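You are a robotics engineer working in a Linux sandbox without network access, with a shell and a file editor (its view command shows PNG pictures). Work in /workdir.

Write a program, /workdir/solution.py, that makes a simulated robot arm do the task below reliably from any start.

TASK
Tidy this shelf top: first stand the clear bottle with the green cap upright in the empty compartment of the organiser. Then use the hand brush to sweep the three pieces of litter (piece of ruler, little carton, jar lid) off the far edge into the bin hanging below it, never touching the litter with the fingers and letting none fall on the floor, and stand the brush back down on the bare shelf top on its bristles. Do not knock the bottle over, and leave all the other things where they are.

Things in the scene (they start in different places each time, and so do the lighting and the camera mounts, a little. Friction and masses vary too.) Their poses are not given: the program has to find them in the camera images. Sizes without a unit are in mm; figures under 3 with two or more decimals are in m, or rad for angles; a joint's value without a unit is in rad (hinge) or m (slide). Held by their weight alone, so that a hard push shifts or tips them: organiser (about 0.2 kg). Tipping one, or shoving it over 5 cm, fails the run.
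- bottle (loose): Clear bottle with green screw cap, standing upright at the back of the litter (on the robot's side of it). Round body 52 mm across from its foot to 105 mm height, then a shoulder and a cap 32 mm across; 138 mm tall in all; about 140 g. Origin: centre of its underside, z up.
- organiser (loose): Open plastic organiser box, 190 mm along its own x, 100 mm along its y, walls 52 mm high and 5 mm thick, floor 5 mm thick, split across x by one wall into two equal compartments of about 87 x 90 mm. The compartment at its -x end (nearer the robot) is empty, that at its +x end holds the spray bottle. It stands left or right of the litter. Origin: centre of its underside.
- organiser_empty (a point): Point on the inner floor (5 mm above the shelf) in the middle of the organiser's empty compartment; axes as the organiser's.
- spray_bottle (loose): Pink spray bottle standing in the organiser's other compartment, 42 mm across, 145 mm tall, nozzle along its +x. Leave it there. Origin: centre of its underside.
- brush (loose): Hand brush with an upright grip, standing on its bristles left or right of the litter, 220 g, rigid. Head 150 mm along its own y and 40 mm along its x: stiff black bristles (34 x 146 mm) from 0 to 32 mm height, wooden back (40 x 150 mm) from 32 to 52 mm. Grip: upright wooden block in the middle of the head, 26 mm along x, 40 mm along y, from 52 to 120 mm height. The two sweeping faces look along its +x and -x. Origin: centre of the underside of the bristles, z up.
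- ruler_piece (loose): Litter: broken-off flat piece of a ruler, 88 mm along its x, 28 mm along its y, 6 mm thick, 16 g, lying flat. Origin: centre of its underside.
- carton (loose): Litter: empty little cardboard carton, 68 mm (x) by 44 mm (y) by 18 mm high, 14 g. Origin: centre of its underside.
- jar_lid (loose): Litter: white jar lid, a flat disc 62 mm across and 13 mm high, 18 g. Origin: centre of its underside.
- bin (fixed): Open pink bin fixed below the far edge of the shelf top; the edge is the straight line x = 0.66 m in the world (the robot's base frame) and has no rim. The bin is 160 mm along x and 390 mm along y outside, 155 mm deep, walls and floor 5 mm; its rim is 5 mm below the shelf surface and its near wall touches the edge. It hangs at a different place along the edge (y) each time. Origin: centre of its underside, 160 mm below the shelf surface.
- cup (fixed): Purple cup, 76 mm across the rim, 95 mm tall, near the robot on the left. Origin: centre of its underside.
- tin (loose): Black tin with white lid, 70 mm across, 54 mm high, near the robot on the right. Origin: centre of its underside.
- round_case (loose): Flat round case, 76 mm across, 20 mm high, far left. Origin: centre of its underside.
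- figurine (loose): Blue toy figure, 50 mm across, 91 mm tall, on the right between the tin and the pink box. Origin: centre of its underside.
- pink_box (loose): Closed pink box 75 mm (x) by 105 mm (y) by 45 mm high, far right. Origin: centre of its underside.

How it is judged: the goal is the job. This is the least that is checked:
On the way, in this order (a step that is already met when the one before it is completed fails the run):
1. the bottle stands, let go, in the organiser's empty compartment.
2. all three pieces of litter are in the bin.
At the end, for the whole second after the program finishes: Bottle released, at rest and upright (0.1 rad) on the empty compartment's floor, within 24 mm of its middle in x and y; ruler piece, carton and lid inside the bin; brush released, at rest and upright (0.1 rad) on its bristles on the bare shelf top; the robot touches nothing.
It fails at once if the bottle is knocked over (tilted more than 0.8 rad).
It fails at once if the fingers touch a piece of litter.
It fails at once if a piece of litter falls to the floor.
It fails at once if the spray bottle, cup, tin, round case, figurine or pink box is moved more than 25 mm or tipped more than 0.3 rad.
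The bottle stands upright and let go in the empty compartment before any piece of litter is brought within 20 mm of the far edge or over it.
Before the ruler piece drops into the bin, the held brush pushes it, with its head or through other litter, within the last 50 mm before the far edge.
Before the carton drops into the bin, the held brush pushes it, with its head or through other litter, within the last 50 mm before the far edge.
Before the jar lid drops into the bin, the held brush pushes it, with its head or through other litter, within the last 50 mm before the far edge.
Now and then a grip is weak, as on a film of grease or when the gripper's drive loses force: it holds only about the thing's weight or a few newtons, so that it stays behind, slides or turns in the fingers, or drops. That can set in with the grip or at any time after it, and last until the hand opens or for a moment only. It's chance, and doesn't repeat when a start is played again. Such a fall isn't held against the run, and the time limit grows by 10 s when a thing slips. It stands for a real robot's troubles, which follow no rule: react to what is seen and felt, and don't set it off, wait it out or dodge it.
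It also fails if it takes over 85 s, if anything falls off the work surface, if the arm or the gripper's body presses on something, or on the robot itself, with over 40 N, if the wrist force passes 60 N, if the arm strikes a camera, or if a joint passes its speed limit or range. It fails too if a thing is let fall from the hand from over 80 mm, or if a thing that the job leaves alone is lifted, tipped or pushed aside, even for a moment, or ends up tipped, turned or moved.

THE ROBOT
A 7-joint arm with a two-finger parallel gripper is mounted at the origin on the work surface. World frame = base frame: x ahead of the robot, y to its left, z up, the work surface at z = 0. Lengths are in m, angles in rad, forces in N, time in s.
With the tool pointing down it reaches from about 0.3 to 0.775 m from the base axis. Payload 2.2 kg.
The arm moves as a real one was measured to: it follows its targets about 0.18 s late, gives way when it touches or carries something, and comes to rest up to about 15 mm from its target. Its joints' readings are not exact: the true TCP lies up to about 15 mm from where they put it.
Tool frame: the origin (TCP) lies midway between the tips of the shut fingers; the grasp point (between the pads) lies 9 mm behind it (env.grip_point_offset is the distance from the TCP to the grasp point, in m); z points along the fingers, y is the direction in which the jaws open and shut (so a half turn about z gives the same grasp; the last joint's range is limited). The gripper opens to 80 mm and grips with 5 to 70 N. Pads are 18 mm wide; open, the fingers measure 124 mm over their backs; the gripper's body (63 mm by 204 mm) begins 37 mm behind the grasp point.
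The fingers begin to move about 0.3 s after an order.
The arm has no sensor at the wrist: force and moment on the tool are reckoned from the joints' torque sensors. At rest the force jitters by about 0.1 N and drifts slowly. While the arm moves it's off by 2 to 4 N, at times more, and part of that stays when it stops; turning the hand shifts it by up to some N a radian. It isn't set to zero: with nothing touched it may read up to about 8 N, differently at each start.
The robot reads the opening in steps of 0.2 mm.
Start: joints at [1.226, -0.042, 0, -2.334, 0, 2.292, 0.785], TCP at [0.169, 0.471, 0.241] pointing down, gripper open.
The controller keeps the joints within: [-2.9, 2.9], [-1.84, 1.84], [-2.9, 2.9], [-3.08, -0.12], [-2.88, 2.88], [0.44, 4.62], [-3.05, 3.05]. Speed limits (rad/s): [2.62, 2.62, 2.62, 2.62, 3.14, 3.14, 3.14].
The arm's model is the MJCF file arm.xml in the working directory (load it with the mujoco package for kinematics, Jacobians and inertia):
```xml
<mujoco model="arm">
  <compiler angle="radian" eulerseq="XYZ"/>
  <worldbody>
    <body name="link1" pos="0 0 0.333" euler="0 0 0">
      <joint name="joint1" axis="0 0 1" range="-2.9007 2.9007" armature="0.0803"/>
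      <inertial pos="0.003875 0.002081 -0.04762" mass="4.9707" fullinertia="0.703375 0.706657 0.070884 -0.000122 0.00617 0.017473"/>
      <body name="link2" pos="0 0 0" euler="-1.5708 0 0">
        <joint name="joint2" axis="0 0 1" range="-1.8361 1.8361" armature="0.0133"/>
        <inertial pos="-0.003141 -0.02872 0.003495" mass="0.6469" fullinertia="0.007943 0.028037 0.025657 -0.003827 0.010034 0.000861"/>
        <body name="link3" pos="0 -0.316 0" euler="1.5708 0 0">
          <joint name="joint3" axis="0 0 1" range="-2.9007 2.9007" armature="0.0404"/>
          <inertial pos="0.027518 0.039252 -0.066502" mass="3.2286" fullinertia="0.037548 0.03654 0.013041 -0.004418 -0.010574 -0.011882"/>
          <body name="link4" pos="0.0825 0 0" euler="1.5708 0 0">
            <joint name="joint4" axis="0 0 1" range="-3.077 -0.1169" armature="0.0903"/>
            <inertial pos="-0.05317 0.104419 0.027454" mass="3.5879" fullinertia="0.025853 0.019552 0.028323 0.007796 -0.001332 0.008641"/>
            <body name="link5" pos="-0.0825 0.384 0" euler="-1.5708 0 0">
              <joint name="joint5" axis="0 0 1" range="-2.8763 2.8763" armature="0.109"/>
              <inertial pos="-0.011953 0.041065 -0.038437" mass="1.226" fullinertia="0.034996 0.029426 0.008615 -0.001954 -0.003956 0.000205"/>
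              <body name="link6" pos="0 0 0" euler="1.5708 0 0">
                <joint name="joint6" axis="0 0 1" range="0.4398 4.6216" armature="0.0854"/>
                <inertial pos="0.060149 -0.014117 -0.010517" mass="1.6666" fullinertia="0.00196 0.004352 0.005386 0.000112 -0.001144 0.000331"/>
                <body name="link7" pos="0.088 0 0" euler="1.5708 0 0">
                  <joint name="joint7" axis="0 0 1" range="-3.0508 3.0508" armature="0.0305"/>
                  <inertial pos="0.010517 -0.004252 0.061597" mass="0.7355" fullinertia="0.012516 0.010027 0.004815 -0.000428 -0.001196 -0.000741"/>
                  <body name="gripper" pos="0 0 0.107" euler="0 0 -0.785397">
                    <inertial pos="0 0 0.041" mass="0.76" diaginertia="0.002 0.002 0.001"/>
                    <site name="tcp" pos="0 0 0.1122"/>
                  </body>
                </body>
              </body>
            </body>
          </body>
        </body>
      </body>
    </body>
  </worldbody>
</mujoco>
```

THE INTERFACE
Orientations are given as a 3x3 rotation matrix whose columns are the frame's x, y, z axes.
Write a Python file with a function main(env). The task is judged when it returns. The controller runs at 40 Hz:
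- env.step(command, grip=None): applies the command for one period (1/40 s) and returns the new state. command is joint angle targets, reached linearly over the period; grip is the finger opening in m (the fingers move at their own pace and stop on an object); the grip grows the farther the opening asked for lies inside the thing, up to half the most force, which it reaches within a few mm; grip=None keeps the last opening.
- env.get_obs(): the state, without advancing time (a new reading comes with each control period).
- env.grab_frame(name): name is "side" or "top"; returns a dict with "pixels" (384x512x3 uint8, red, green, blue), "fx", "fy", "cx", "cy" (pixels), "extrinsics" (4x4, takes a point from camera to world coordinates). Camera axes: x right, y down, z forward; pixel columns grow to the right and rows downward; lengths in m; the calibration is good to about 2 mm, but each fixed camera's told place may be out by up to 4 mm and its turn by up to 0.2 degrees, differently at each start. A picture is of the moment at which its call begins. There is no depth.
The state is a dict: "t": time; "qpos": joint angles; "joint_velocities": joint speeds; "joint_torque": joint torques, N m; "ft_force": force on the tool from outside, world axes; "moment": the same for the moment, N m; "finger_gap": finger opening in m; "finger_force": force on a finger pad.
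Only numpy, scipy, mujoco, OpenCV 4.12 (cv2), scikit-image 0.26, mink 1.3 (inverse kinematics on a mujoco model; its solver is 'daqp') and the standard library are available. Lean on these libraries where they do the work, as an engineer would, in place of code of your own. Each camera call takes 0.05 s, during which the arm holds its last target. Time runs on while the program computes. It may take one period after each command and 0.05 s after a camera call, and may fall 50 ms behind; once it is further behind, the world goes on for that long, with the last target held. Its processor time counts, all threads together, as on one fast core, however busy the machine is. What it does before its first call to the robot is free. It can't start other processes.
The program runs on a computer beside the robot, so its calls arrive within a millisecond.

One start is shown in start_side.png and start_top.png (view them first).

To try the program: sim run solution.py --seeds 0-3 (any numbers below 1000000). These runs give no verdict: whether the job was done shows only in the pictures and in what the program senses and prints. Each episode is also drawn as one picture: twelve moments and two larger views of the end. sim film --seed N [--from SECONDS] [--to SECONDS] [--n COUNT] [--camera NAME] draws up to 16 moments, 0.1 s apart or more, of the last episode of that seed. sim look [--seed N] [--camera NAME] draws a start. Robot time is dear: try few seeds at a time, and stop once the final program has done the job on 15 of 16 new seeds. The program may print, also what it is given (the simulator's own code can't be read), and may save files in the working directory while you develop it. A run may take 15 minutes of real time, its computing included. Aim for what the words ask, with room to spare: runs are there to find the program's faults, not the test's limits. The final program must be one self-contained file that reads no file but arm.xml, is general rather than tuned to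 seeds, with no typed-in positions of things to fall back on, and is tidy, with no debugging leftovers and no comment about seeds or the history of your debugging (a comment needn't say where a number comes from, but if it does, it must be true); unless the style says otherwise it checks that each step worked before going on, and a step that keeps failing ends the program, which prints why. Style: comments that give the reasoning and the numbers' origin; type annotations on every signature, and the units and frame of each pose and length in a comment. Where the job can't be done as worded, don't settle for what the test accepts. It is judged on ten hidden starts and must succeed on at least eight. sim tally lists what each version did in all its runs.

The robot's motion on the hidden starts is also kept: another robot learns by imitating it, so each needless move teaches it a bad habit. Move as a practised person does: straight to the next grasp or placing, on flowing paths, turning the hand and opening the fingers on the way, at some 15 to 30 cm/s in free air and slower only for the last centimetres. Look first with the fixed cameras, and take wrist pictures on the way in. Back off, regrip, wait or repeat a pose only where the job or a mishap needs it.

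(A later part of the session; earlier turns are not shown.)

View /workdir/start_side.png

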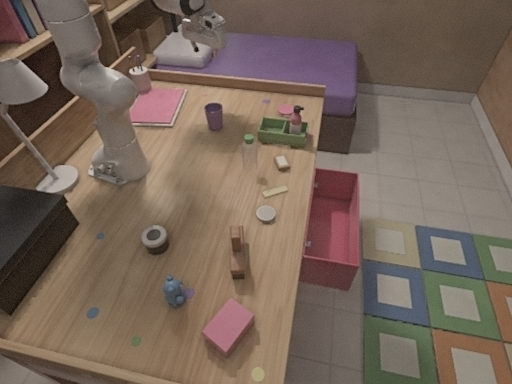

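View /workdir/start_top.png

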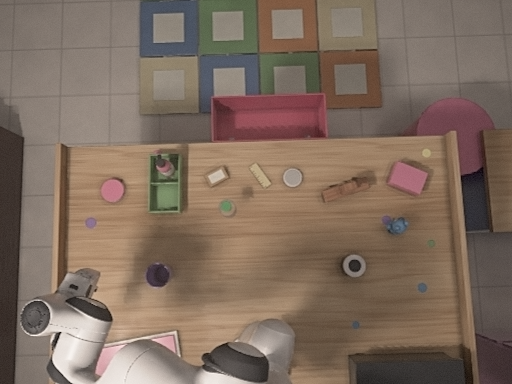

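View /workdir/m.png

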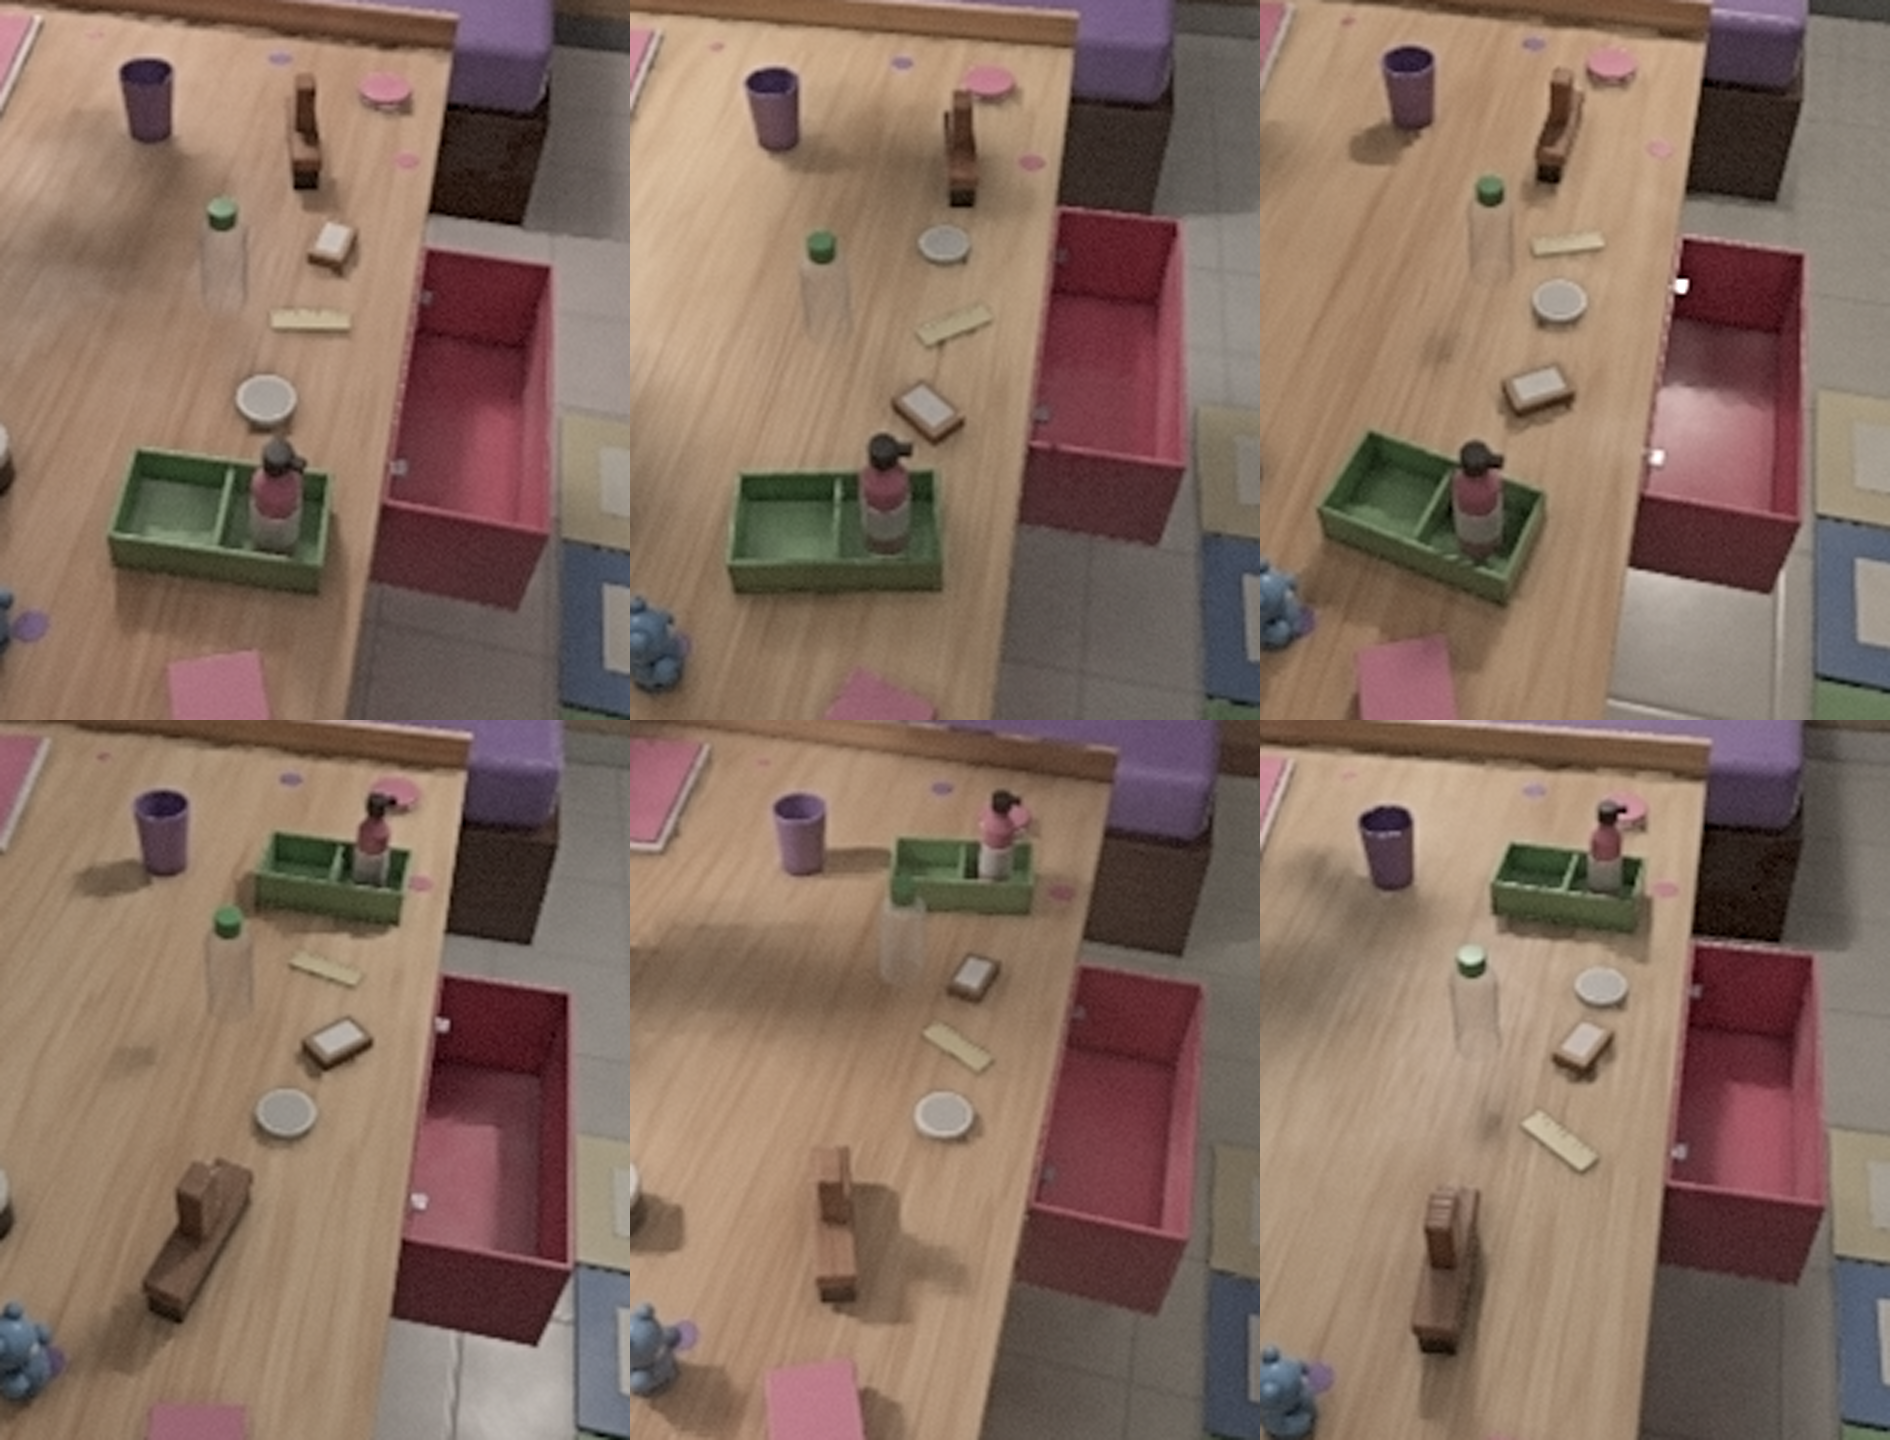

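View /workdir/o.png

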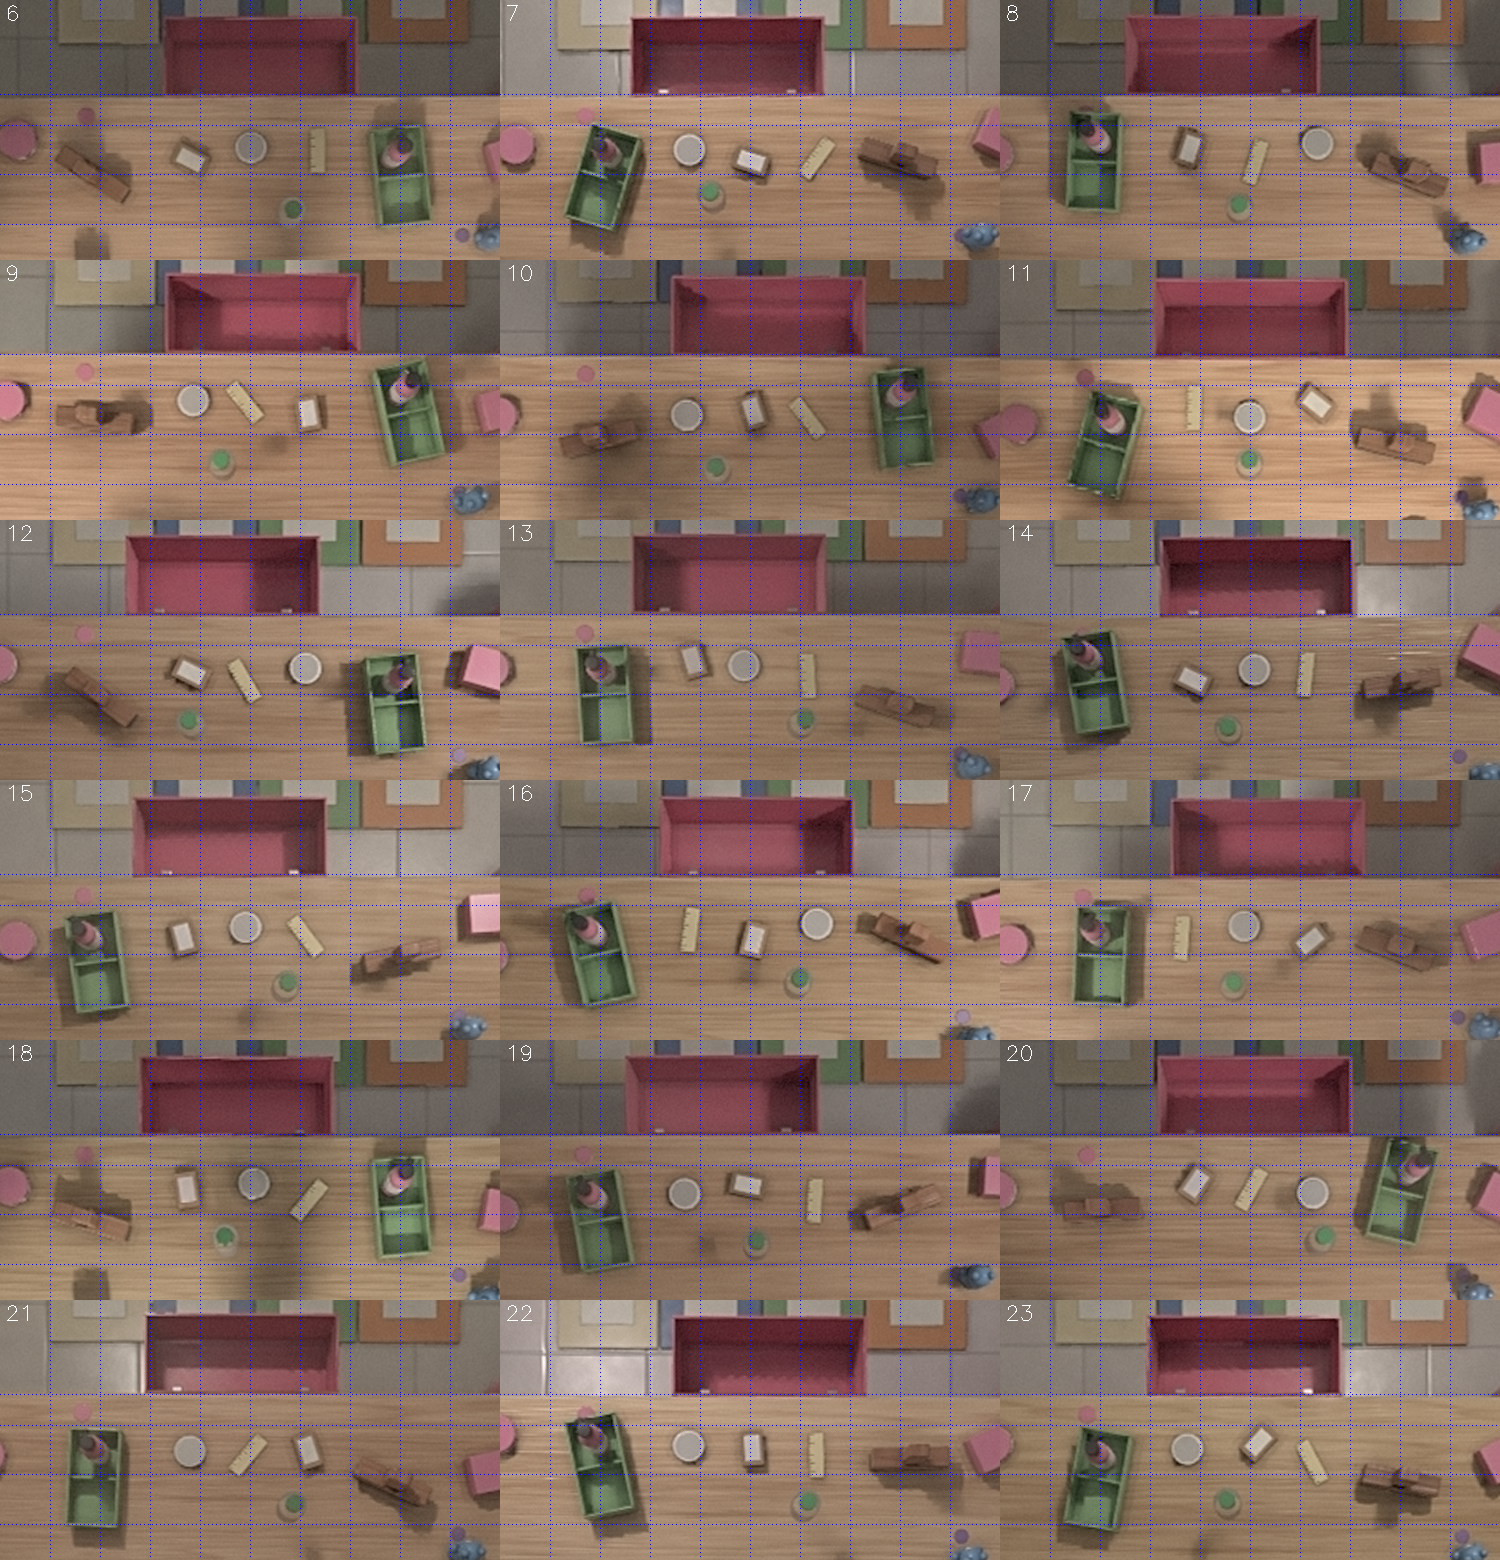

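```bash
cd /workdir; mkdir -p exp; cat > probe2.py <<'E'
import numpy as np, pickle, mujoco, mink
m=mujoco.MjModel.from_xml_path('arm.xml')
def rot(yaw):
    c,s=np.cos(yaw),np.sin(yaw)
    return np.array([[c,s,0],[s,-c,0],[0,0,-1.]])
def main(env):
    o=env.get_obs(); cfg=mink.Configuration(m); cfg.update(o['qpos'])
    ft=mink.FrameTask('tcp','site',1.,0.5,lm_damping=1e-4); pt=mink.PostureTask(m,cost=[0,0,.02,0,0,0,0]); pt.set_target(np.zeros(7))
    T=cfg.get_transform_frame_to_world('tcp','site'); R=T.rotation().as_matrix()
    cur=np.r_[T.translation(),np.arctan2(R[1,0],R[0,0])]
    log=[];pics=[]
    def st(p,g=None):
        ft.set_target(mink.SE3.from_rotation_and_translation(mink.SO3.from_matrix(rot(p[3])),p[:3]))
        for _ in range(2): cfg.integrate_inplace(mink.solve_ik(cfg,[ft,pt],1.,'daqp',1e-6),1.)
        o=env.step(cfg.q.copy(),g); log.append((p.copy(),cfg.q.copy(),o)); return o
    h=np.pi/2
    pics.append((o,env.grab_frame('top'),env.grab_frame('side')))
    for tgt,g in [((.44,0,.19,0),.08),((.44,0,.19,h),.08),((.48,.3,.2,0),.032),((.52,.3,.2,h),.08),((.48,-.3,.2,0),.032),((.52,-.3,.2,-h),.08),((.52,0.1,.2,-h),0.026),((.66,0.1,.1,-h),None)]:
        tgt=np.array(tgt);n=int(40*max(np.linalg.norm((tgt-cur)[:3])/.22,abs(tgt-cur)[3]/1.,.8))
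        for i in range(1,n+1):
            s=i/n;s=s**3*(10-15*s+6*s*s);st(cur+s*(tgt-cur),g)
        cur=tgt
        for i in range(30):o=st(cur)
        pics.append((o,env.grab_frame('top'),env.grab_frame('side')))
    pickle.dump((log,pics),open('exp/m_%d.pkl'%pics[0][1]['pixels'].sum(),'wb'))
E
sim run probe2.py --seeds 0-2; ls exp pics
cat > an.py <<'E'
import pickle,glob,numpy as np,mujoco,cv2
np.set_printoptions(precision=1,suppress=True,linewidth=200)
m=mujoco.MjModel.from_xml_path('arm.xml');d=mujoco.MjData(m)
def fk(q):
    d.qpos[:]=q;mujoco.mj_kinematics(m,d);return d.site_xpos[0].copy(),d.site_xmat[0].reshape(3,3).copy()
def proj(f,P):
    T=f['extrinsics'];c=(P-T[:3,3])@T[:3,:3]
    return np.stack([f['fx']*c[...,0]/c[...,2]+f['cx'],f['fy']*c[...,1]/c[...,2]+f['cy']],-1)
def crop(f,P,r=45,k=4):
    u=proj(f,P);M=np.array([[k,0,k*(r-u[0])],[0,k,k*(r-u[1])]])
    return cv2.warpAffine(f['pixels'],M,(2*r*k,2*r*k),flags=cv2.INTER_CUBIC),M
if __name__=='__main__':
  fs=sorted(glob.glob('exp/m_*'))
  log,pics=pickle.load(open(fs[0],'rb'))
  for p,q,o in log[:330:5]: print('%.2f'%o['t'],p[:3]*1e3,(fk(o['qpos'])[0]-p[:3])*1e3,(o['qpos']-q)*1e3,o['ft_force'],o['finger_gap'])
  for fn in fs:
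    log,pics=pickle.load(open(fn,'rb'))
    for o,_,_ in pics[1:]:
        p,q,_=min(log,key=lambda l:abs(l[2]['t']-o['t']));print(p,(fk(o['qpos'])[0]-p[:3])*1e3,(o['qpos']-q)*1e3,o['ft_force'])
  ims=[[],[]]
  for o,t,s in pics[1:]:
    p,R=fk(o['qpos'])
    for i,f in enumerate((t,s)):
        a,M=crop(f,p+[0,0,.06],55,4)
        u=M@np.r_[proj(f,p),1];cv2.circle(a,tuple(u.astype(int)),2,(255,0,0),-1)
        ims[i].append(a)
  cv2.imwrite('m.png',np.vstack([np.hstack(ims[i][j:j+4]) for j in(0,4) for i in(0,1)])[...,::-1])
E
python an.py
```

View /workdir/m.png

```text
seed 0: ran (22.2 s)
  peaks (forces smoothed over 0.04 s; joint_speed as a share of its limit): {'wrist_N': 1.91, 'joint_speed': 0.61}
seed 1: ran (22.2 s)
  peaks (forces smoothed over 0.04 s; joint_speed as a share of its limit): {'wrist_N': 1.9, 'joint_speed': 0.61}
seed 2: ran (22.2 s)
  peaks (forces smoothed over 0.04 s; joint_speed as a share of its limit): {'wrist_N': 1.91, 'joint_speed': 0.61}
seed 0 drawn, picture: /workdir/pics/film_29_0.png
seed 1 drawn, picture: /workdir/pics/film_29_1.png
seed 2 drawn, picture: /workdir/pics/film_29_2.png
3 run
exp:
m_58505418.pkl
m_70161618.pkl
m_70394658.pkl

pics:
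film_29_0.png
film_29_1.png
film_29_2.png
look_1.png
look_2.png
0.12 [169.1 470.8 242. ] [-0.  0. -0.] [-0.1 -0.7  0.1 -1.3  0.   2.1 -0. ] [-0.3 -0.  -2.8] 0.0804
0.25 [169.7 469.9 241.9] [-0.5  1.   0.1] [ 1.6  1.1  0.1  1.2  0.   1.5 -0.8] [-0.2 -0.2 -2.9] 0.0804
0.38 [172.2 465.4 241.4] [-3.   5.4  0.6] [ 9.5  9.6 -0.1 12.8  0.  -1.7 -4.5] [-0.4  0.  -2.9] 0.0804
0.50 [177.9 455.5 240.3] [-6.8 14.5  1.6] [ 23.9  28.2  -0.8  37.8   0.   -8.3 -12.4] [-1.4  0.6 -1.9] 0.08
0.62 [187.4 439.  238.5] [-10.5  26.2   1.5] [ 42.   56.4  -1.9  71.5   0.  -18.5 -23.2] [ 1.3  2.5 -1.9] 0.08
0.75 [200.9 415.6 235.9] [-14.3  37.3   1. ] [ 63.3  84.4  -3.8 103.2   0.  -31.4 -30.8] [-0.3  0.6 -3.4] 0.08
0.88 [218.1 385.7 232.6] [-17.8  47.6   1.6] [ 87.7 105.4  -6.3 127.3   0.  -41.9 -34.1] [-2.4  0.2 -2.5] 0.08
1.00 [238.6 350.  228.6] [-20.5  56.5   2.8] [114.8 117.1  -9.1 139.9   0.  -46.2 -32.2] [-1.4  0.9 -2.5] 0.08
1.12 [261.8 309.7 224.2] [-22.5  63.    4. ] [142.6 117.5 -12.4 139.3   0.  -47.2 -25.6] [-1.8 -1.4 -1.4] 0.08
1.25 [286.7 266.5 219.4] [-23.8  66.6   5. ] [168.2 104.8 -15.8 125.4   0.  -46.7 -15.6] [-0.2  2.2 -2.2] 0.08
1.38 [312.2 222.1 214.5] [-24.8  67.4   5.7] [187.3  78.8 -18.6  99.7   0.  -46.3  -0.5] [ 0.7 -0.4 -3.1] 0.08
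1.50 [337.5 178.1 209.7] [-25.7  65.9   6.3] [195.8  43.  -19.9  66.2   0.  -46.   17.6] [-1.5 -0.7 -3.1] 0.08
1.62 [361.5 136.5 205.1] [-26.2  62.5   6.6] [191.9   5.1 -20.1  30.7   0.  -44.3  32.7] [-2.8 -0.6 -4.1] 0.08
1.75 [383.1  98.8 200.9] [-26.3  56.4   8.1] [175.3 -33.7 -20.1  -3.5   0.  -41.9  34.6] [-1.7 -2.4 -4.8] 0.08
1.88 [401.8  66.4 197.3] [-26.9  47.8  10.2] [149.3 -70.  -20.1 -36.4   0.  -35.8  28.5] [ 0.1 -1.9 -2.5] 0.08
2.00 [416.8  40.4 194.5] [-28.4  37.9   9.3] [119.9 -91.2 -20.1 -64.9   0.  -22.3  21.3] [-1.4  0.3 -2.8] 0.08
2.12 [427.8  21.1 192.3] [-26.7  28.6   8.1] [ 91.8 -92.4 -20.1 -73.5   0.  -12.5  17. ] [-2.4 -1.1 -3.1] 0.08
2.25 [435.    8.7 191. ] [-22.1  19.5   6.8] [ 66.5 -79.2 -20.1 -66.    0.   -7.3  13.9] [-4.4  0.6 -1.9] 0.08
2.38 [438.7   2.2 190.2] [-16.7  11.    5.1] [ 44.9 -60.  -20.1 -51.3   0.   -5.   12. ] [-1.9 -0.9 -2.3] 0.08
2.50 [439.9   0.1 190. ] [-12.    4.3   3.4] [ 28.9 -41.9 -20.1 -36.4   0.   -4.5  11.3] [-1.6 -1.1 -5. ] 0.08
2.62 [440.   0. 190.] [-9.1  0.9  2.3] [ 20.3 -30.3 -19.3 -26.6   0.   -4.5  11.3] [-1.6 -0.9 -4.1] 0.08
2.75 [440.   0. 190.] [-8.   0.7  2. ] [ 18.4 -26.3 -17.8 -23.1   0.   -4.5  11.3] [-1.4 -0.8 -3. ] 0.08
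2.88 [440.   0. 190.] [-7.8  1.2  2.1] [ 18.4 -26.1 -16.4 -22.5   0.   -4.5  11.3] [-1.7 -1.2 -3.4] 0.08
3.00 [440.   0. 190.] [-7.7  1.5  2.1] [ 18.4 -26.1 -15.8 -22.4   0.   -4.5  11.3] [-1.5 -1.3 -3.7] 0.08
3.12 [440.   0. 190.] [-7.7  1.5  2.1] [ 18.4 -26.1 -15.8 -22.4   0.   -4.5  11.3] [-1.5 -1.4 -3.8] 0.08
3.25 [440.   0. 190.] [-7.7  1.5  2.1] [ 18.4 -26.1 -15.8 -22.4   0.   -4.5  11.3] [-1.5 -1.4 -3.8] 0.08
3.48 [440.   0. 190.] [-7.7  1.5  2.1] [ 18.4 -26.1 -15.8 -22.4   0.   -4.5  11.8] [-1.4 -1.4 -3.7] 0.08
3.60 [440.   0. 190.] [-7.7  1.5  2.1] [ 18.4 -26.1 -15.8 -22.4   0.   -4.5  30.3] [-1.4 -1.5 -3.7] 0.08
3.73 [440.   0. 190.] [-7.7  1.9  2.1] [ 18.4 -26.1 -14.8 -22.5   0.   -4.5  90.4] [-1.6 -1.9 -3.6] 0.08
3.85 [440.   0. 190.] [-7.8  2.5  2.1] [ 18.4 -26.1 -13.3 -22.4   0.   -4.5 171.1] [-1.7 -1.1 -1.5] 0.08
3.98 [440.   0. 190.] [-7.7  2.8  2.1] [ 18.4 -26.1 -12.5 -22.4   0.   -4.5 254.1] [-1.5 -1.5 -2.5] 0.08
4.10 [440.   0. 190.] [-7.7  3.   2.2] [ 18.4 -26.1 -12.1 -22.4   0.   -4.5 324.3] [ 0.6 -2.8 -2.1] 0.08
4.22 [440.   0. 190.] [-7.7  3.1  2.2] [ 18.4 -26.1 -11.9 -22.3   0.   -4.5 369.4] [-1.6 -1.1 -1.3] 0.08
4.35 [440.   0. 190.] [-7.6  3.1  2.3] [ 18.4 -26.1 -11.9 -22.1   0.   -4.5 384. ] [ 1.3 -1.3 -2.4] 0.08
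4.47 [440.   0. 190.] [-7.5  3.1  2.3] [ 18.4 -26.1 -11.9 -22.    0.   -4.5 367.3] [ 1.4 -0.5 -2.1] 0.08
4.60 [440.   0. 190.] [-7.5  3.1  2.4] [ 18.4 -26.1 -11.9 -21.9   0.   -4.5 309.8] [ 0.2 -1.  -1.9] 0.08
4.72 [440.   0. 190.] [-7.5  3.1  2.4] [ 18.4 -26.1 -11.9 -21.9   0.   -4.5 231.9] [ 1.2 -1.2 -3. ] 0.08
4.85 [440.   0. 190.] [-7.5  3.1  2.4] [ 18.4 -26.1 -11.9 -21.9   0.   -4.5 149.6] [ 1.  -1.  -2.9] 0.08
4.97 [440.   0. 190.] [-7.5  3.   2.4] [ 18.3 -26.1 -11.9 -21.9   0.   -4.5  83.2] [ 0.4 -1.2 -2.8] 0.08
5.10 [440.   0. 190.] [-7.5  3.   2.4] [ 18.1 -26.1 -11.9 -21.9   0.   -4.5  50.7] [ 0.7 -0.8 -3.6] 0.08
5.22 [440.   0. 190.] [-7.5  3.   2.4] [ 18.  -26.1 -11.9 -21.9   0.   -4.5  38.6] [ 0.4 -1.  -2.8] 0.08
5.35 [440.   0. 190.] [-7.5  3.   2.4] [ 18.  -26.1 -11.9 -21.9   0.   -4.5  34.1] [ 0.  -0.8 -2.6] 0.08
5.47 [440.   0. 190.] [-7.5  3.   2.4] [ 18.  -26.1 -11.9 -21.9   0.   -4.5  32.4] [-0.  -0.7 -2.5] 0.08
5.60 [440.   0. 190.] [-7.5  3.   2.4] [ 18.  -26.1 -11.9 -21.9   0.   -4.5  31.8] [-0.2 -0.6 -2.5] 0.08
5.72 [440.   0. 190.] [-7.5  2.9  2.4] [ 18.  -26.1 -11.9 -21.9   0.   -4.5  31.6] [-0.1 -0.7 -2.4] 0.08
5.95 [440.2   1.4 190. ] [-7.7  1.6  2.3] [ 14.9 -26.5 -11.9 -22.5   0.   -4.3  21.1] [-0.2 -0.7 -2.3] 0.08
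6.08 [441.3   9.7 190.3] [-8.7 -6.8  2.1] [ -4.  -29.2 -11.8 -26.4   0.   -3.  -41.6] [-0.3 -0.6 -2.4] 0.08
6.20 [443.8  28.6 191. ] [-10.6 -24.1   1.9] [ -44.9  -36.8   -9.5  -36.1    0.     0.3 -164.4] [ 0.5 -2.2 -2.6] 0.076
6.33 [447.8  58.3 191.9] [-12.6 -43.3   1.9] [ -88.5  -50.4   -7.   -53.     0.     6.4 -293. ] [ 1.5 -5.2 -3.7] 0.06420000000000001
6.45 [452.9  96.9 193.2] [-14.  -57.9   2.1] [-119.   -69.8   -3.4  -77.5    0.    16.2 -400.7] [-2.5 -3.1 -3.3] 0.051800000000000006
6.58 [458.8 140.9 194.7] [-14.8 -66.2   2.6] [-132.7  -92.3    1.5 -107.1    0.    30.5 -490.8] [-0.3 -2.9 -3.9] 0.039400000000000004
6.70 [464.8 185.9 196.2] [-15.4 -68.2   3.3] [-129.9 -112.1    5.7 -135.4    0.    46.  -574.4] [ 0.8 -3.8 -4.3] 0.032600000000000004
6.83 [470.3 227.2 197.6] [-16.  -64.6   4.1] [-114.3 -123.1    8.2 -152.9    0.    55.1 -622.5] [-0.4 -2.4 -1.4] 0.032
6.95 [474.8 260.8 198.7] [-15.8 -55.5   4.8] [ -90.7 -121.     8.9 -153.5    0.    58.  -611.6] [-1.1 -1.3 -1.9] 0.032
7.08 [477.9 284.1 199.5] [-14.5 -42.1   4.8] [ -64.3 -104.8    9.  -135.5    0.    54.4 -527.7] [-1.6 -3.2 -5.2] 0.032
7.20 [479.5 296.4 199.9] [-12.3 -26.8   3.9] [ -39.5  -78.6    9.  -103.3    0.    45.4 -370. ] [-4.5 -0.7 -2.8] 0.032
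7.33 [480.  299.9 200. ] [ -9.6 -13.1   2.6] [ -20.2  -50.6    9.   -68.     0.    34.2 -177.4] [-2.3 -1.1 -3.2] 0.032
7.45 [480. 300. 200.] [-7.3 -5.5  1.4] [-10.7 -31.7   9.  -44.4   0.   26.1 -74.5] [-1.6 -1.1 -3.6] 0.032
7.58 [480. 300. 200.] [-5.6 -4.1  0.9] [-10.  -24.6   8.8 -35.4   0.   22.4 -37.2] [-3.  -2.2 -3. ] 0.032
7.70 [480. 300. 200.] [-5.1 -4.1  1.1] [ -9.9 -23.6   8.4 -33.1   0.   20.6 -23.9] [-3.  -2.7 -3.9] 0.032
7.83 [480. 300. 200.] [-5.  -4.   1.4] [ -9.9 -23.6   8.3 -32.4   0.   19.9 -18.9] [-3.1 -2.2 -4.1] 0.032
7.95 [480. 300. 200.] [-5.  -4.   1.4] [ -9.9 -23.6   8.3 -32.3   0.   19.7 -17. ] [-3.1 -2.5 -4. ] 0.032
8.07 [480. 300. 200.] [-5.  -4.   1.4] [-10.  -23.6   8.3 -32.3   0.   19.7 -16.3] [-3.  -2.4 -3.8] 0.032
8.30 [480. 300. 200.] [-5.  -4.   1.4] [ -9.9 -23.7   8.3 -32.4   0.   19.7 -14.3] [-3.  -2.4 -3.9] 0.032
8.43 [480.7 300.  200. ] [-5.7 -4.   1.4] [ -9.3 -25.1   8.3 -34.5   0.   20.3  12.2] [-2.8 -2.4 -3.9] 0.032
8.55 [482.6 300.  200. ] [-7.5 -4.   1.6] [ -7.5 -29.4   8.3 -40.1   0.   21.8  88.1] [-3.1 -2.8 -4.3] 0.0328
[0.4 0.  0.2 0. ] [-7.7  1.5  2.1] [ 18.4 -26.1 -15.8 -22.4   0.   -4.5  11.3] [-1.5 -1.4 -3.7]
[0.4 0.  0.2 1.6] [-7.5  2.9  2.4] [ 18.  -26.1 -11.9 -21.9   0.   -4.5  31.6] [-0.1 -0.7 -2.4]
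[0.5 0.3 0.2 0. ] [-5.  -4.   1.4] [-10.  -23.6   8.3 -32.3   0.   19.7 -16.2] [-2.9 -2.4 -3.8]
[0.5 0.3 0.2 1.6] [-6.9 -0.4  2.4] [  5.2 -26.1   0.  -35.5   0.   22.9  30.8] [-1.6 -1.1 -4.4]
[ 0.5 -0.3  0.2  0. ] [-5.4  4.   2.3] [ 18.3 -27.3 -16.9 -35.5   0.   22.  -14.1] [-2.1 -1.5 -3.3]
[ 0.5 -0.3  0.2 -1.6] [-7.7  2.1  2.1] [ -0.7 -27.9  -2.6 -37.7   0.   19.  -16.9] [-4.4  1.4 -2. ]
[ 0.5  0.1  0.2 -1.6] [-1.9 -1.4 -0.5] [-13.6   0.8  11.5   2.9   0.  -15.  -15.2] [-3.2  1.4 -2.5]
[ 0.7  0.1  0.1 -1.6] [-5.7  1.4  0.6] [  4.5 -17.6  -1.1 -30.8   0.   18.3  24.4] [-3.1 -0.8 -5.2]
[0.4 0.  0.2 0. ] [-7.7  1.5  2.1] [ 18.4 -26.1 -15.8 -22.4   0.   -4.5  11.3] [-6.2 -0.6 -1.7]
[0.4 0.  0.2 1.6] [-7.5  3.   2.4] [ 18.  -26.1 -11.9 -21.9   0.   -4.5  31.6] [ 0.6 -1.5  1.2]
[0.5 0.3 0.2 0. ] [-5.  -4.   1.4] [-10.  -23.6   8.3 -32.3   0.   19.7 -16.2] [-4.3 -3.3  0.3]
[0.5 0.3 0.2 1.6] [-6.9 -0.4  2.4] [  5.2 -26.1   0.  -35.5   0.   22.9  30.8] [-1.6 -2.2 -0.6]
[ 0.5 -0.3  0.2  0. ] [-5.4  4.   2.3] [ 18.3 -27.3 -16.9 -35.5   0.   22.  -14.1] [-3.6 -1.  -0.2]
[ 0.5 -0.3  0.2 -1.6] [-7.7  2.1  2.1] [ -0.7 -27.9  -2.6 -37.7   0.   19.  -16.9] [-8.9  2.4 -1.1]
[ 0.5  0.1  0.2 -1.6] [-1.9 -1.4 -0.5] [-13.6   0.8  11.5   2.9   0.  -15.  -15.2] [-4.9  1.2 -0.6]
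[ 0.7  0.1  0.1 -1.6] [-5.7  1.4  0.6] [  4.5 -17.6  -1.1 -30.8  -0.   18.3  24.4] [-4.8  0.7 -1.7]
[0.4 0.  0.2 0. ] [-7.7  1.5  2.1] [ 18.4 -26.1 -15.8 -22.4   0.   -4.5  11.3] [ 5.8 -2.3 -4.1]
[0.4 0.  0.2 1.6] [-7.5  3.   2.4] [ 18.  -26.1 -11.9 -21.9   0.   -4.5  31.6] [-2.   1.1 -3.6]
[0.5 0.3 0.2 0. ] [-5.  -4.   1.4] [-10.  -23.6   8.3 -32.3   0.   19.7 -16.2] [ 7.1 -1.5 -4.4]
[0.5 0.3 0.2 1.6] [-6.9 -0.4  2.4] [  5.2 -26.1   0.  -35.5   0.   22.9  30.8] [-1.8  0.3 -1.7]
[ 0.5 -0.3  0.2  0. ] [-5.4  4.   2.3] [ 18.3 -27.3 -16.9 -35.5   0.   22.  -14.1] [ 2.6 -2.2 -3.5]
[ 0.5 -0.3  0.2 -1.6] [-7.7  2.1  2.1] [ -0.7 -27.9  -2.6 -37.7   0.   19.  -16.9] [-0.3 -5.9 -4.1]
[ 0.5  0.1  0.2 -1.6] [-1.9 -1.4 -0.5] [-13.6   0.8  11.5   2.9   0.  -15.  -15.2] [ 1.1 -9.1 -3.6]
[ 0.7  0.1  0.1 -1.6] [-5.7  1.4  0.6] [  4.5 -17.6  -1.1 -30.8   0.   18.3  24.4] [ 2.  -9.1 -5.4]
```

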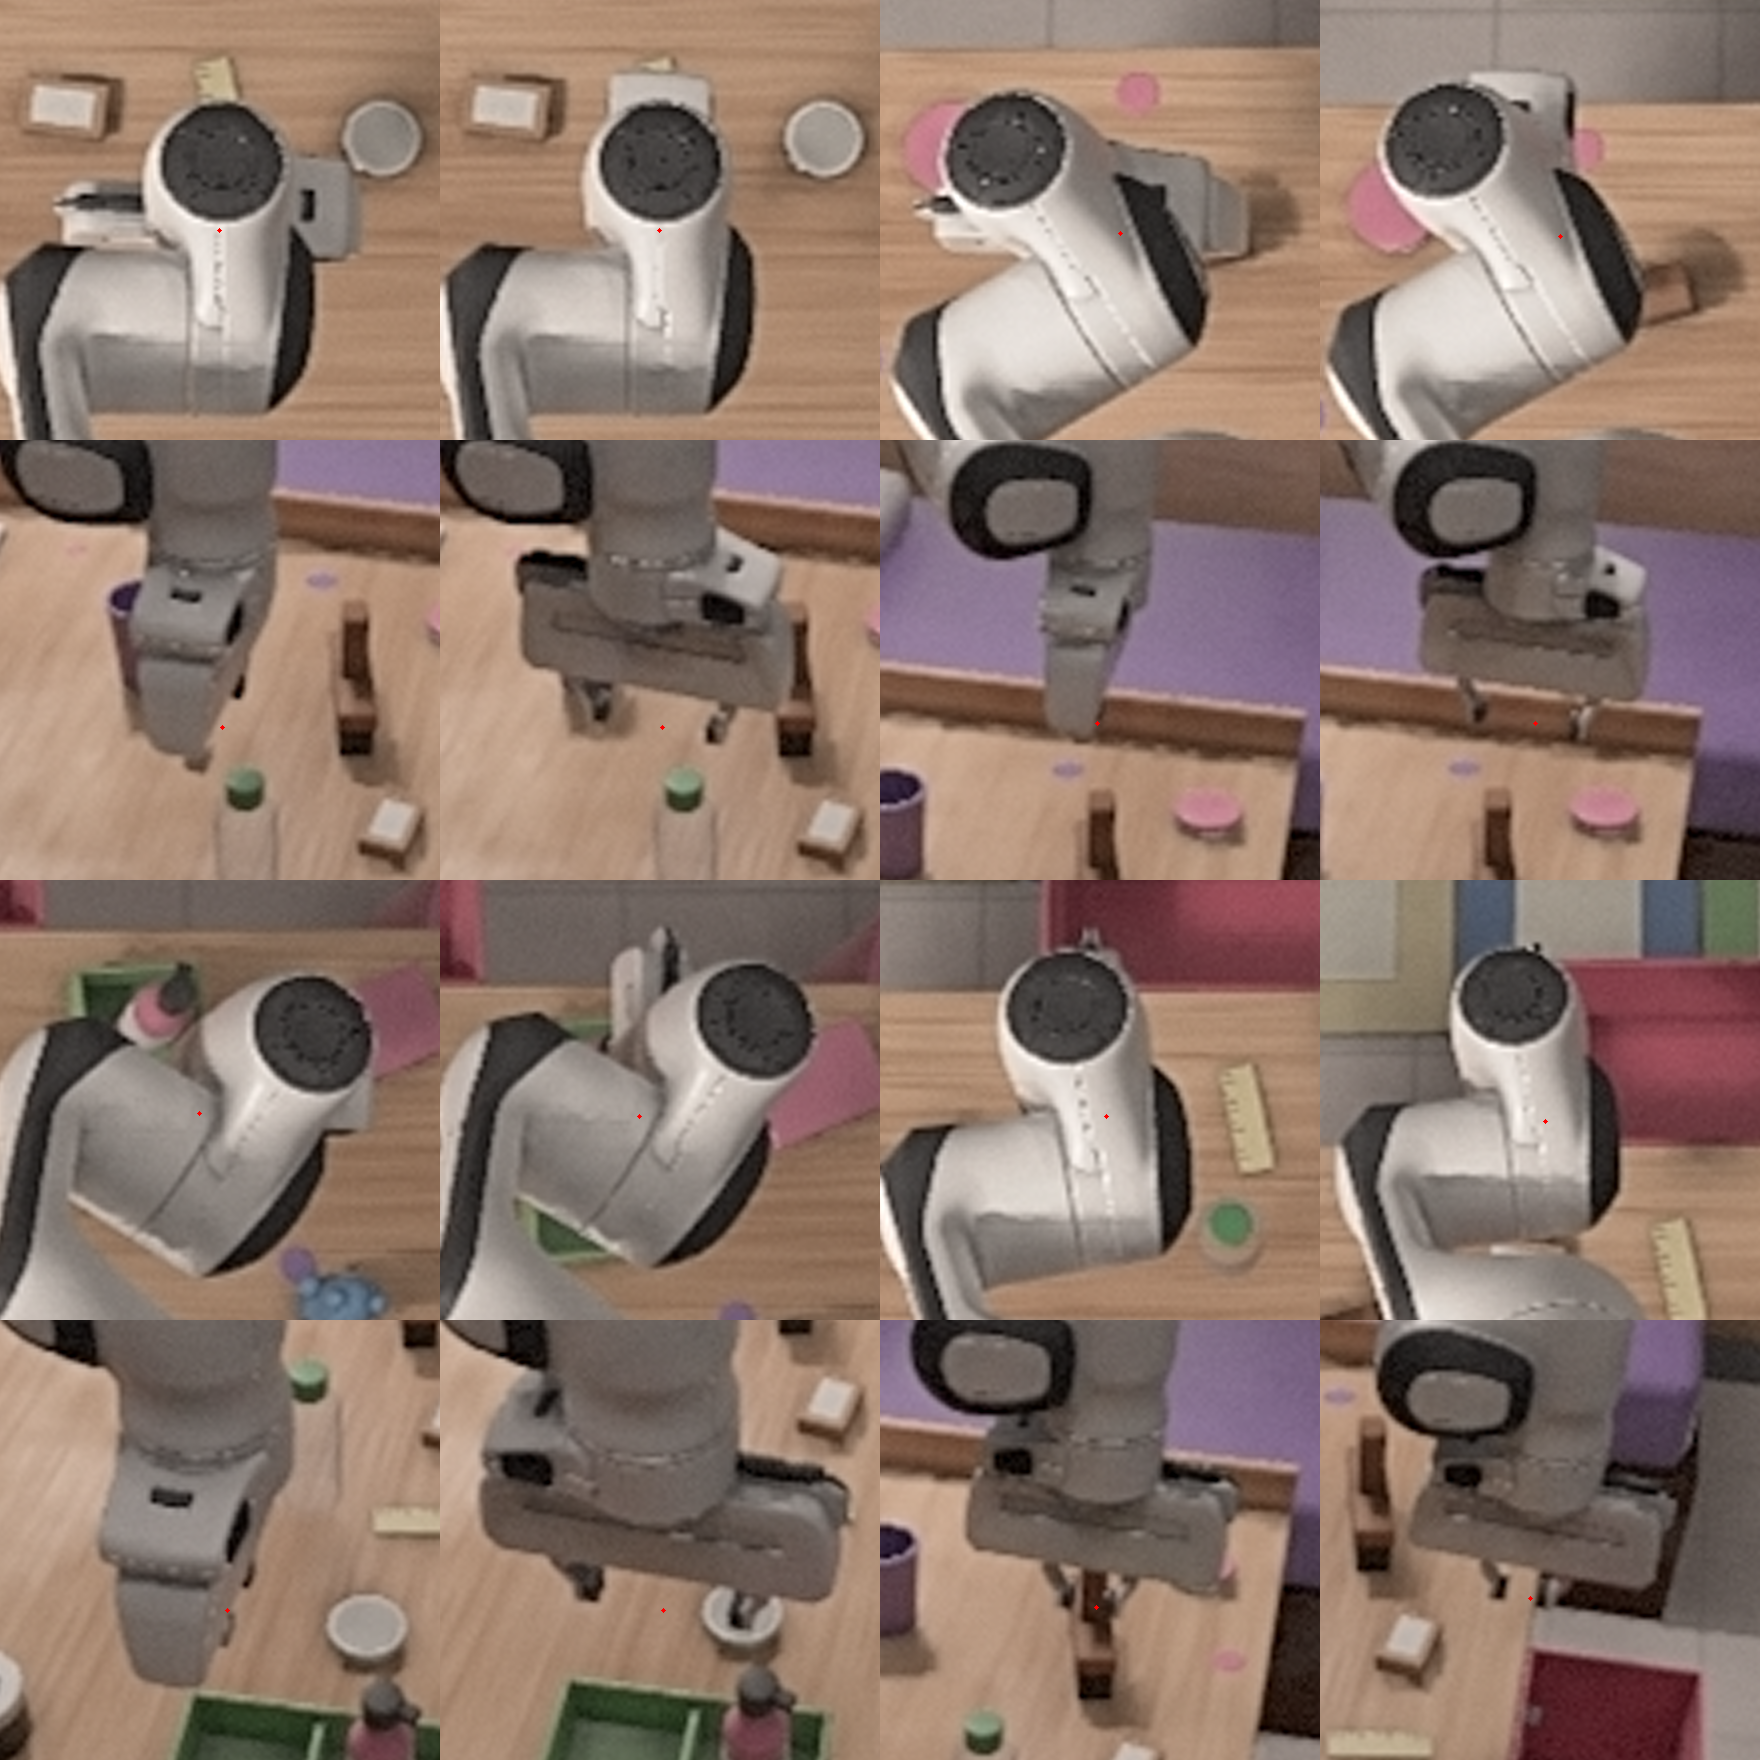

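```bash
cd /workdir; cat > ident.py <<'E'
from an import *
from scipy.optimize import least_squares
np.set_printoptions(precision=3,suppress=True,linewidth=200)
log,pics=pickle.load(open(sorted(glob.glob('exp/m_*'))[0],'rb'))
t=np.array([l[2]['t'] for l in log]);Q=np.array([l[2]['qpos'] for l in log]);V=np.array([l[2]['joint_velocities'] for l in log]);C=np.array([l[1] for l in log])
m.opt.gravity[:]=0
A=np.gradient(V,t,axis=0)
Js=[];tau=[]
for q,v,a in zip(Q,V,A):
    d.qpos[:]=q;d.qvel[:]=v;d.qacc[:]=a;mujoco.mj_inverse(m,d);tau.append(d.qfrc_inverse.copy())
    J=np.zeros((6,7));mujoco.mj_jacSite(m,d,J[:3],J[3:],0);Js.append(J)
Js=np.array(Js);tau=np.array(tau)
for dl in(0,.0125,.025,.0375,.05,.075):
    Cd=np.stack([np.interp(t-dl,t,C[:,j]) for j in range(7)],1);E=Cd-Q
    def res(p,full=False):
        Kq=p[:7];Dq=p[7:14];f=p[14:21];Kx=np.repeat(p[21:23],3);Dx=np.repeat(p[23:25],3);b=p[25:32]
        w=Kx*np.einsum('nij,nj->ni',Js,E)-Dx*np.einsum('nij,nj->ni',Js,V)
        r=Kq*E-Dq*V+np.einsum('nij,ni->nj',Js,w)-f*np.sign(V)+b-tau
        return np.r_[r[abs(V)>.03],.01*(p[:7]-[40,30,50,25,35,25,10]),b*.5]
    s=least_squares(res,np.r_[40,30,50,25,35,25,10,4,6,5,5,3,2,1,np.ones(7)*.5,750,15,37,2,np.zeros(7)],loss='soft_l1',f_scale=.2)
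    print(dl,s.cost,np.std(s.fun));print(s.x[:7],s.x[7:14],'\n',s.x[14:21],s.x[21:25],s.x[25:])
E
python ident.py
cat > disc.py <<'E'
from an import *
from scipy.optimize import least_squares
import scipy.ndimage as ndi
def disc(f,p,R,h=.30,rad=.035):
    c=p-R[:,2]*h
    res=.001;g=np.arange(-.07,.0701,res);X,Y=np.meshgrid(g,g,indexing='ij')
    u=proj(f,c+np.stack([X,Y,0*X],-1)).astype('f4')
    im=cv2.remap(f['pixels'].astype('f4').mean(2),u[...,0],u[...,1],cv2.INTER_LINEAR,borderMode=cv2.BORDER_REPLICATE)
    r=np.hypot(X,Y)[25:-25,25:-25]
    k=((r>rad)&(r<rad+.005))*1.;k/=k.sum();k2=((r<rad)&(r>rad-.01))*1.;k-=k2/k2.sum()
    s=cv2.matchTemplate(np.log(im+5),k.astype('f4'),cv2.TM_CCORR);i=np.array(np.unravel_index(s.argmax(),s.shape))+45.
    an=np.linspace(0,2*np.pi,72,endpoint=False);rr=np.arange(rad*1e3-7,rad*1e3+7,.25)
    D=np.stack([np.cos(an),np.sin(an)],1)
    pr=ndi.map_coordinates(im,(i[:,None,None]+D.T[:,:,None]*rr),order=1)
    gr=ndi.gaussian_filter1d(np.log(pr+5),4,axis=1,order=1,mode='nearest');e=rr[gr.argmax(1)]
    P=i+D*e[:,None]
    s=least_squares(lambda x:np.hypot(*(P-x[:2]).T)-x[2],[*i,rad*1e3],loss='cauchy',f_scale=.6)
    return s.x[:2]-70,s.x[2],np.median(abs(s.fun))
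if __name__=='__main__':
  for fn in sorted(glob.glob('exp/m_*')):
    log,pics=pickle.load(open(fn,'rb'))
    for o,t,s in pics:
        p,R=fk(o['qpos']);print(p*1e3,*disc(t,p,R))
    print()
E
python disc.py
```

```text
0 13.275488034009893 0.15642131961704658
[25.775 27.269 54.072 -3.746 35.    49.11   1.402] [  5.842   5.058  -1.019   1.41  642.032   8.266   0.282] 
 [    0.623     0.814     0.847     0.216 -1652.906     0.752     0.01 ] [235.384  -0.475  31.38   -0.076] [-0.067 -0.109 -0.151 -0.177  0.    -0.056 -0.002]
0.0125 12.992254867463906 0.1493910550324023
[31.126 29.525 55.946 -2.68  35.    55.486  0.951] [   6.492    5.434    0.452    1.805 -215.66     8.654    0.199] 
 [  0.687   0.844   0.855   0.319 -47.632   0.86    0.009] [262.272  -0.098  32.116  -0.02 ] [-0.056 -0.126 -0.157 -0.167 -0.    -0.052 -0.003]
0.025 13.392460558102886 0.147220063667499
[37.653 31.951 58.299 -0.781 35.    63.66   0.283] [  7.219   5.874   2.522   2.385 517.987   9.155   0.091] 
 [   0.766    0.866    0.863    0.465 5099.815    0.997    0.006] [296.464   0.436  33.056   0.049] [-0.042 -0.149 -0.167 -0.155 -0.    -0.046 -0.004]
0.0375 14.628692900216155 0.1523326560642394
[42.744 34.69  60.415  2.274 35.    72.994 -0.493] [    7.577     6.359     4.828     3.141 -1231.574     9.64     -0.018] 
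 [   0.846    0.888    0.869    0.661 -862.994    1.151    0.004] [335.236   1.051  33.664   0.117] [-0.028 -0.179 -0.188 -0.143  0.    -0.037 -0.004]
0.05 17.643188740319147 0.1710027515233727
[45.892 37.347 62.582  7.733 35.    84.606 -1.433] [   7.596    6.846    8.097    4.297 1345.107   10.196   -0.13 ] 
 [   0.922    0.891    0.86     0.951 2095.855    1.342    0.001] [382.192   1.802  34.081   0.185] [-0.016 -0.214 -0.221 -0.13  -0.    -0.024 -0.004]
0.075 30.232231575198636 0.2409234090830306
[ 25.858  44.493  58.508  26.192  35.    109.781  -3.805] [  4.587   7.767  16.486   7.404 574.156  10.858  -0.325] 
 [    0.794     0.974     0.679     1.755 -2135.067     1.746    -0.004] [489.065   3.838  33.23    0.312] [ 0.018 -0.281 -0.296 -0.116  0.     0.007 -0.006]
[169.1 470.8 242. ] [ 6.9 -3.2] 33.08358710906533 1.0057575752935932
[432.3   1.5 192.1] [1.7 0.5] 31.989436164788163 0.41847903263352926
[432.5   2.9 192.4] [1.7 0.4] 32.092638277467486 0.4085651612290242
[475.  296.  201.4] [ 1.7 -3.6] 31.512968716487 0.40976071163742844
[513.1 299.6 202.4] [ 1.3 -3.3] 31.176414541813006 0.4629053156864291
[ 474.6 -296.   202.3] [1.8 5.2] 31.235931006081923 0.8479129809530299
[ 512.3 -297.9  202.1] [1.3 5.2] 30.754251175264894 0.7943774343430938
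[518.1  98.6 199.5] [-0.5 -0.4] 31.739056691279202 0.3024089715159075
[654.3 101.4 100.6] [-1.7 -1. ] 31.33312695841725 0.35158595659729386

[169.1 470.8 242. ] [ 0.2 -1.9] 30.467878135523847 0.5398376866917722
[432.3   1.5 192.1] [-6.2  5.6] 31.96866710116982 0.529823682121485
[432.5   3.  192.4] [-6.1  5.5] 31.818581635969295 0.5313140390274018
[475.  296.  201.4] [-5.6  0.6] 31.074141032487862 0.6467553095580261
[513.1 299.6 202.4] [-6.4  1. ] 31.000144888930134 0.40663868968962547
[ 474.6 -296.   202.3] [-6.  11.5] 30.985069710779435 0.612762895622593
[ 512.3 -297.9  202.1] [-7.1 11.9] 31.27670390132111 0.4775972002411937
[518.1  98.6 199.5] [-7.8  4.4] 31.392263410360293 0.49365830575057146
[654.3 101.4 100.6] [-10.    4.1] 31.100034587640003 0.612785143794051

[169.1 470.8 242. ] [ 6.4 -2.5] 33.08416808017394 0.8614216281982472
[432.3   1.5 192.1] [0.7 0.4] 32.06640145239887 0.4428757364125637
[432.5   3.  192.4] [0.6 0.4] 31.901384368726475 0.490138571051963
[475.  296.  201.4] [ 1.6 -4.2] 30.922785901670593 0.5255419582980458
[513.1 299.6 202.4] [ 1.  -4.2] 30.696826742381973 0.6004861906593817
[ 474.6 -296.   202.3] [-0.4  5.7] 31.372237950201974 0.6795661530097696
[ 512.3 -297.9  202.1] [-0.6  5.5] 30.987273697607677 0.567297936577976
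[518.1  98.6 199.5] [-0.4 -0.8] 31.240194698795932 0.4936017156321064
[654.3 101.4 100.6] [-2.3 -1.2] 30.910855174590782 0.536020968572382
```

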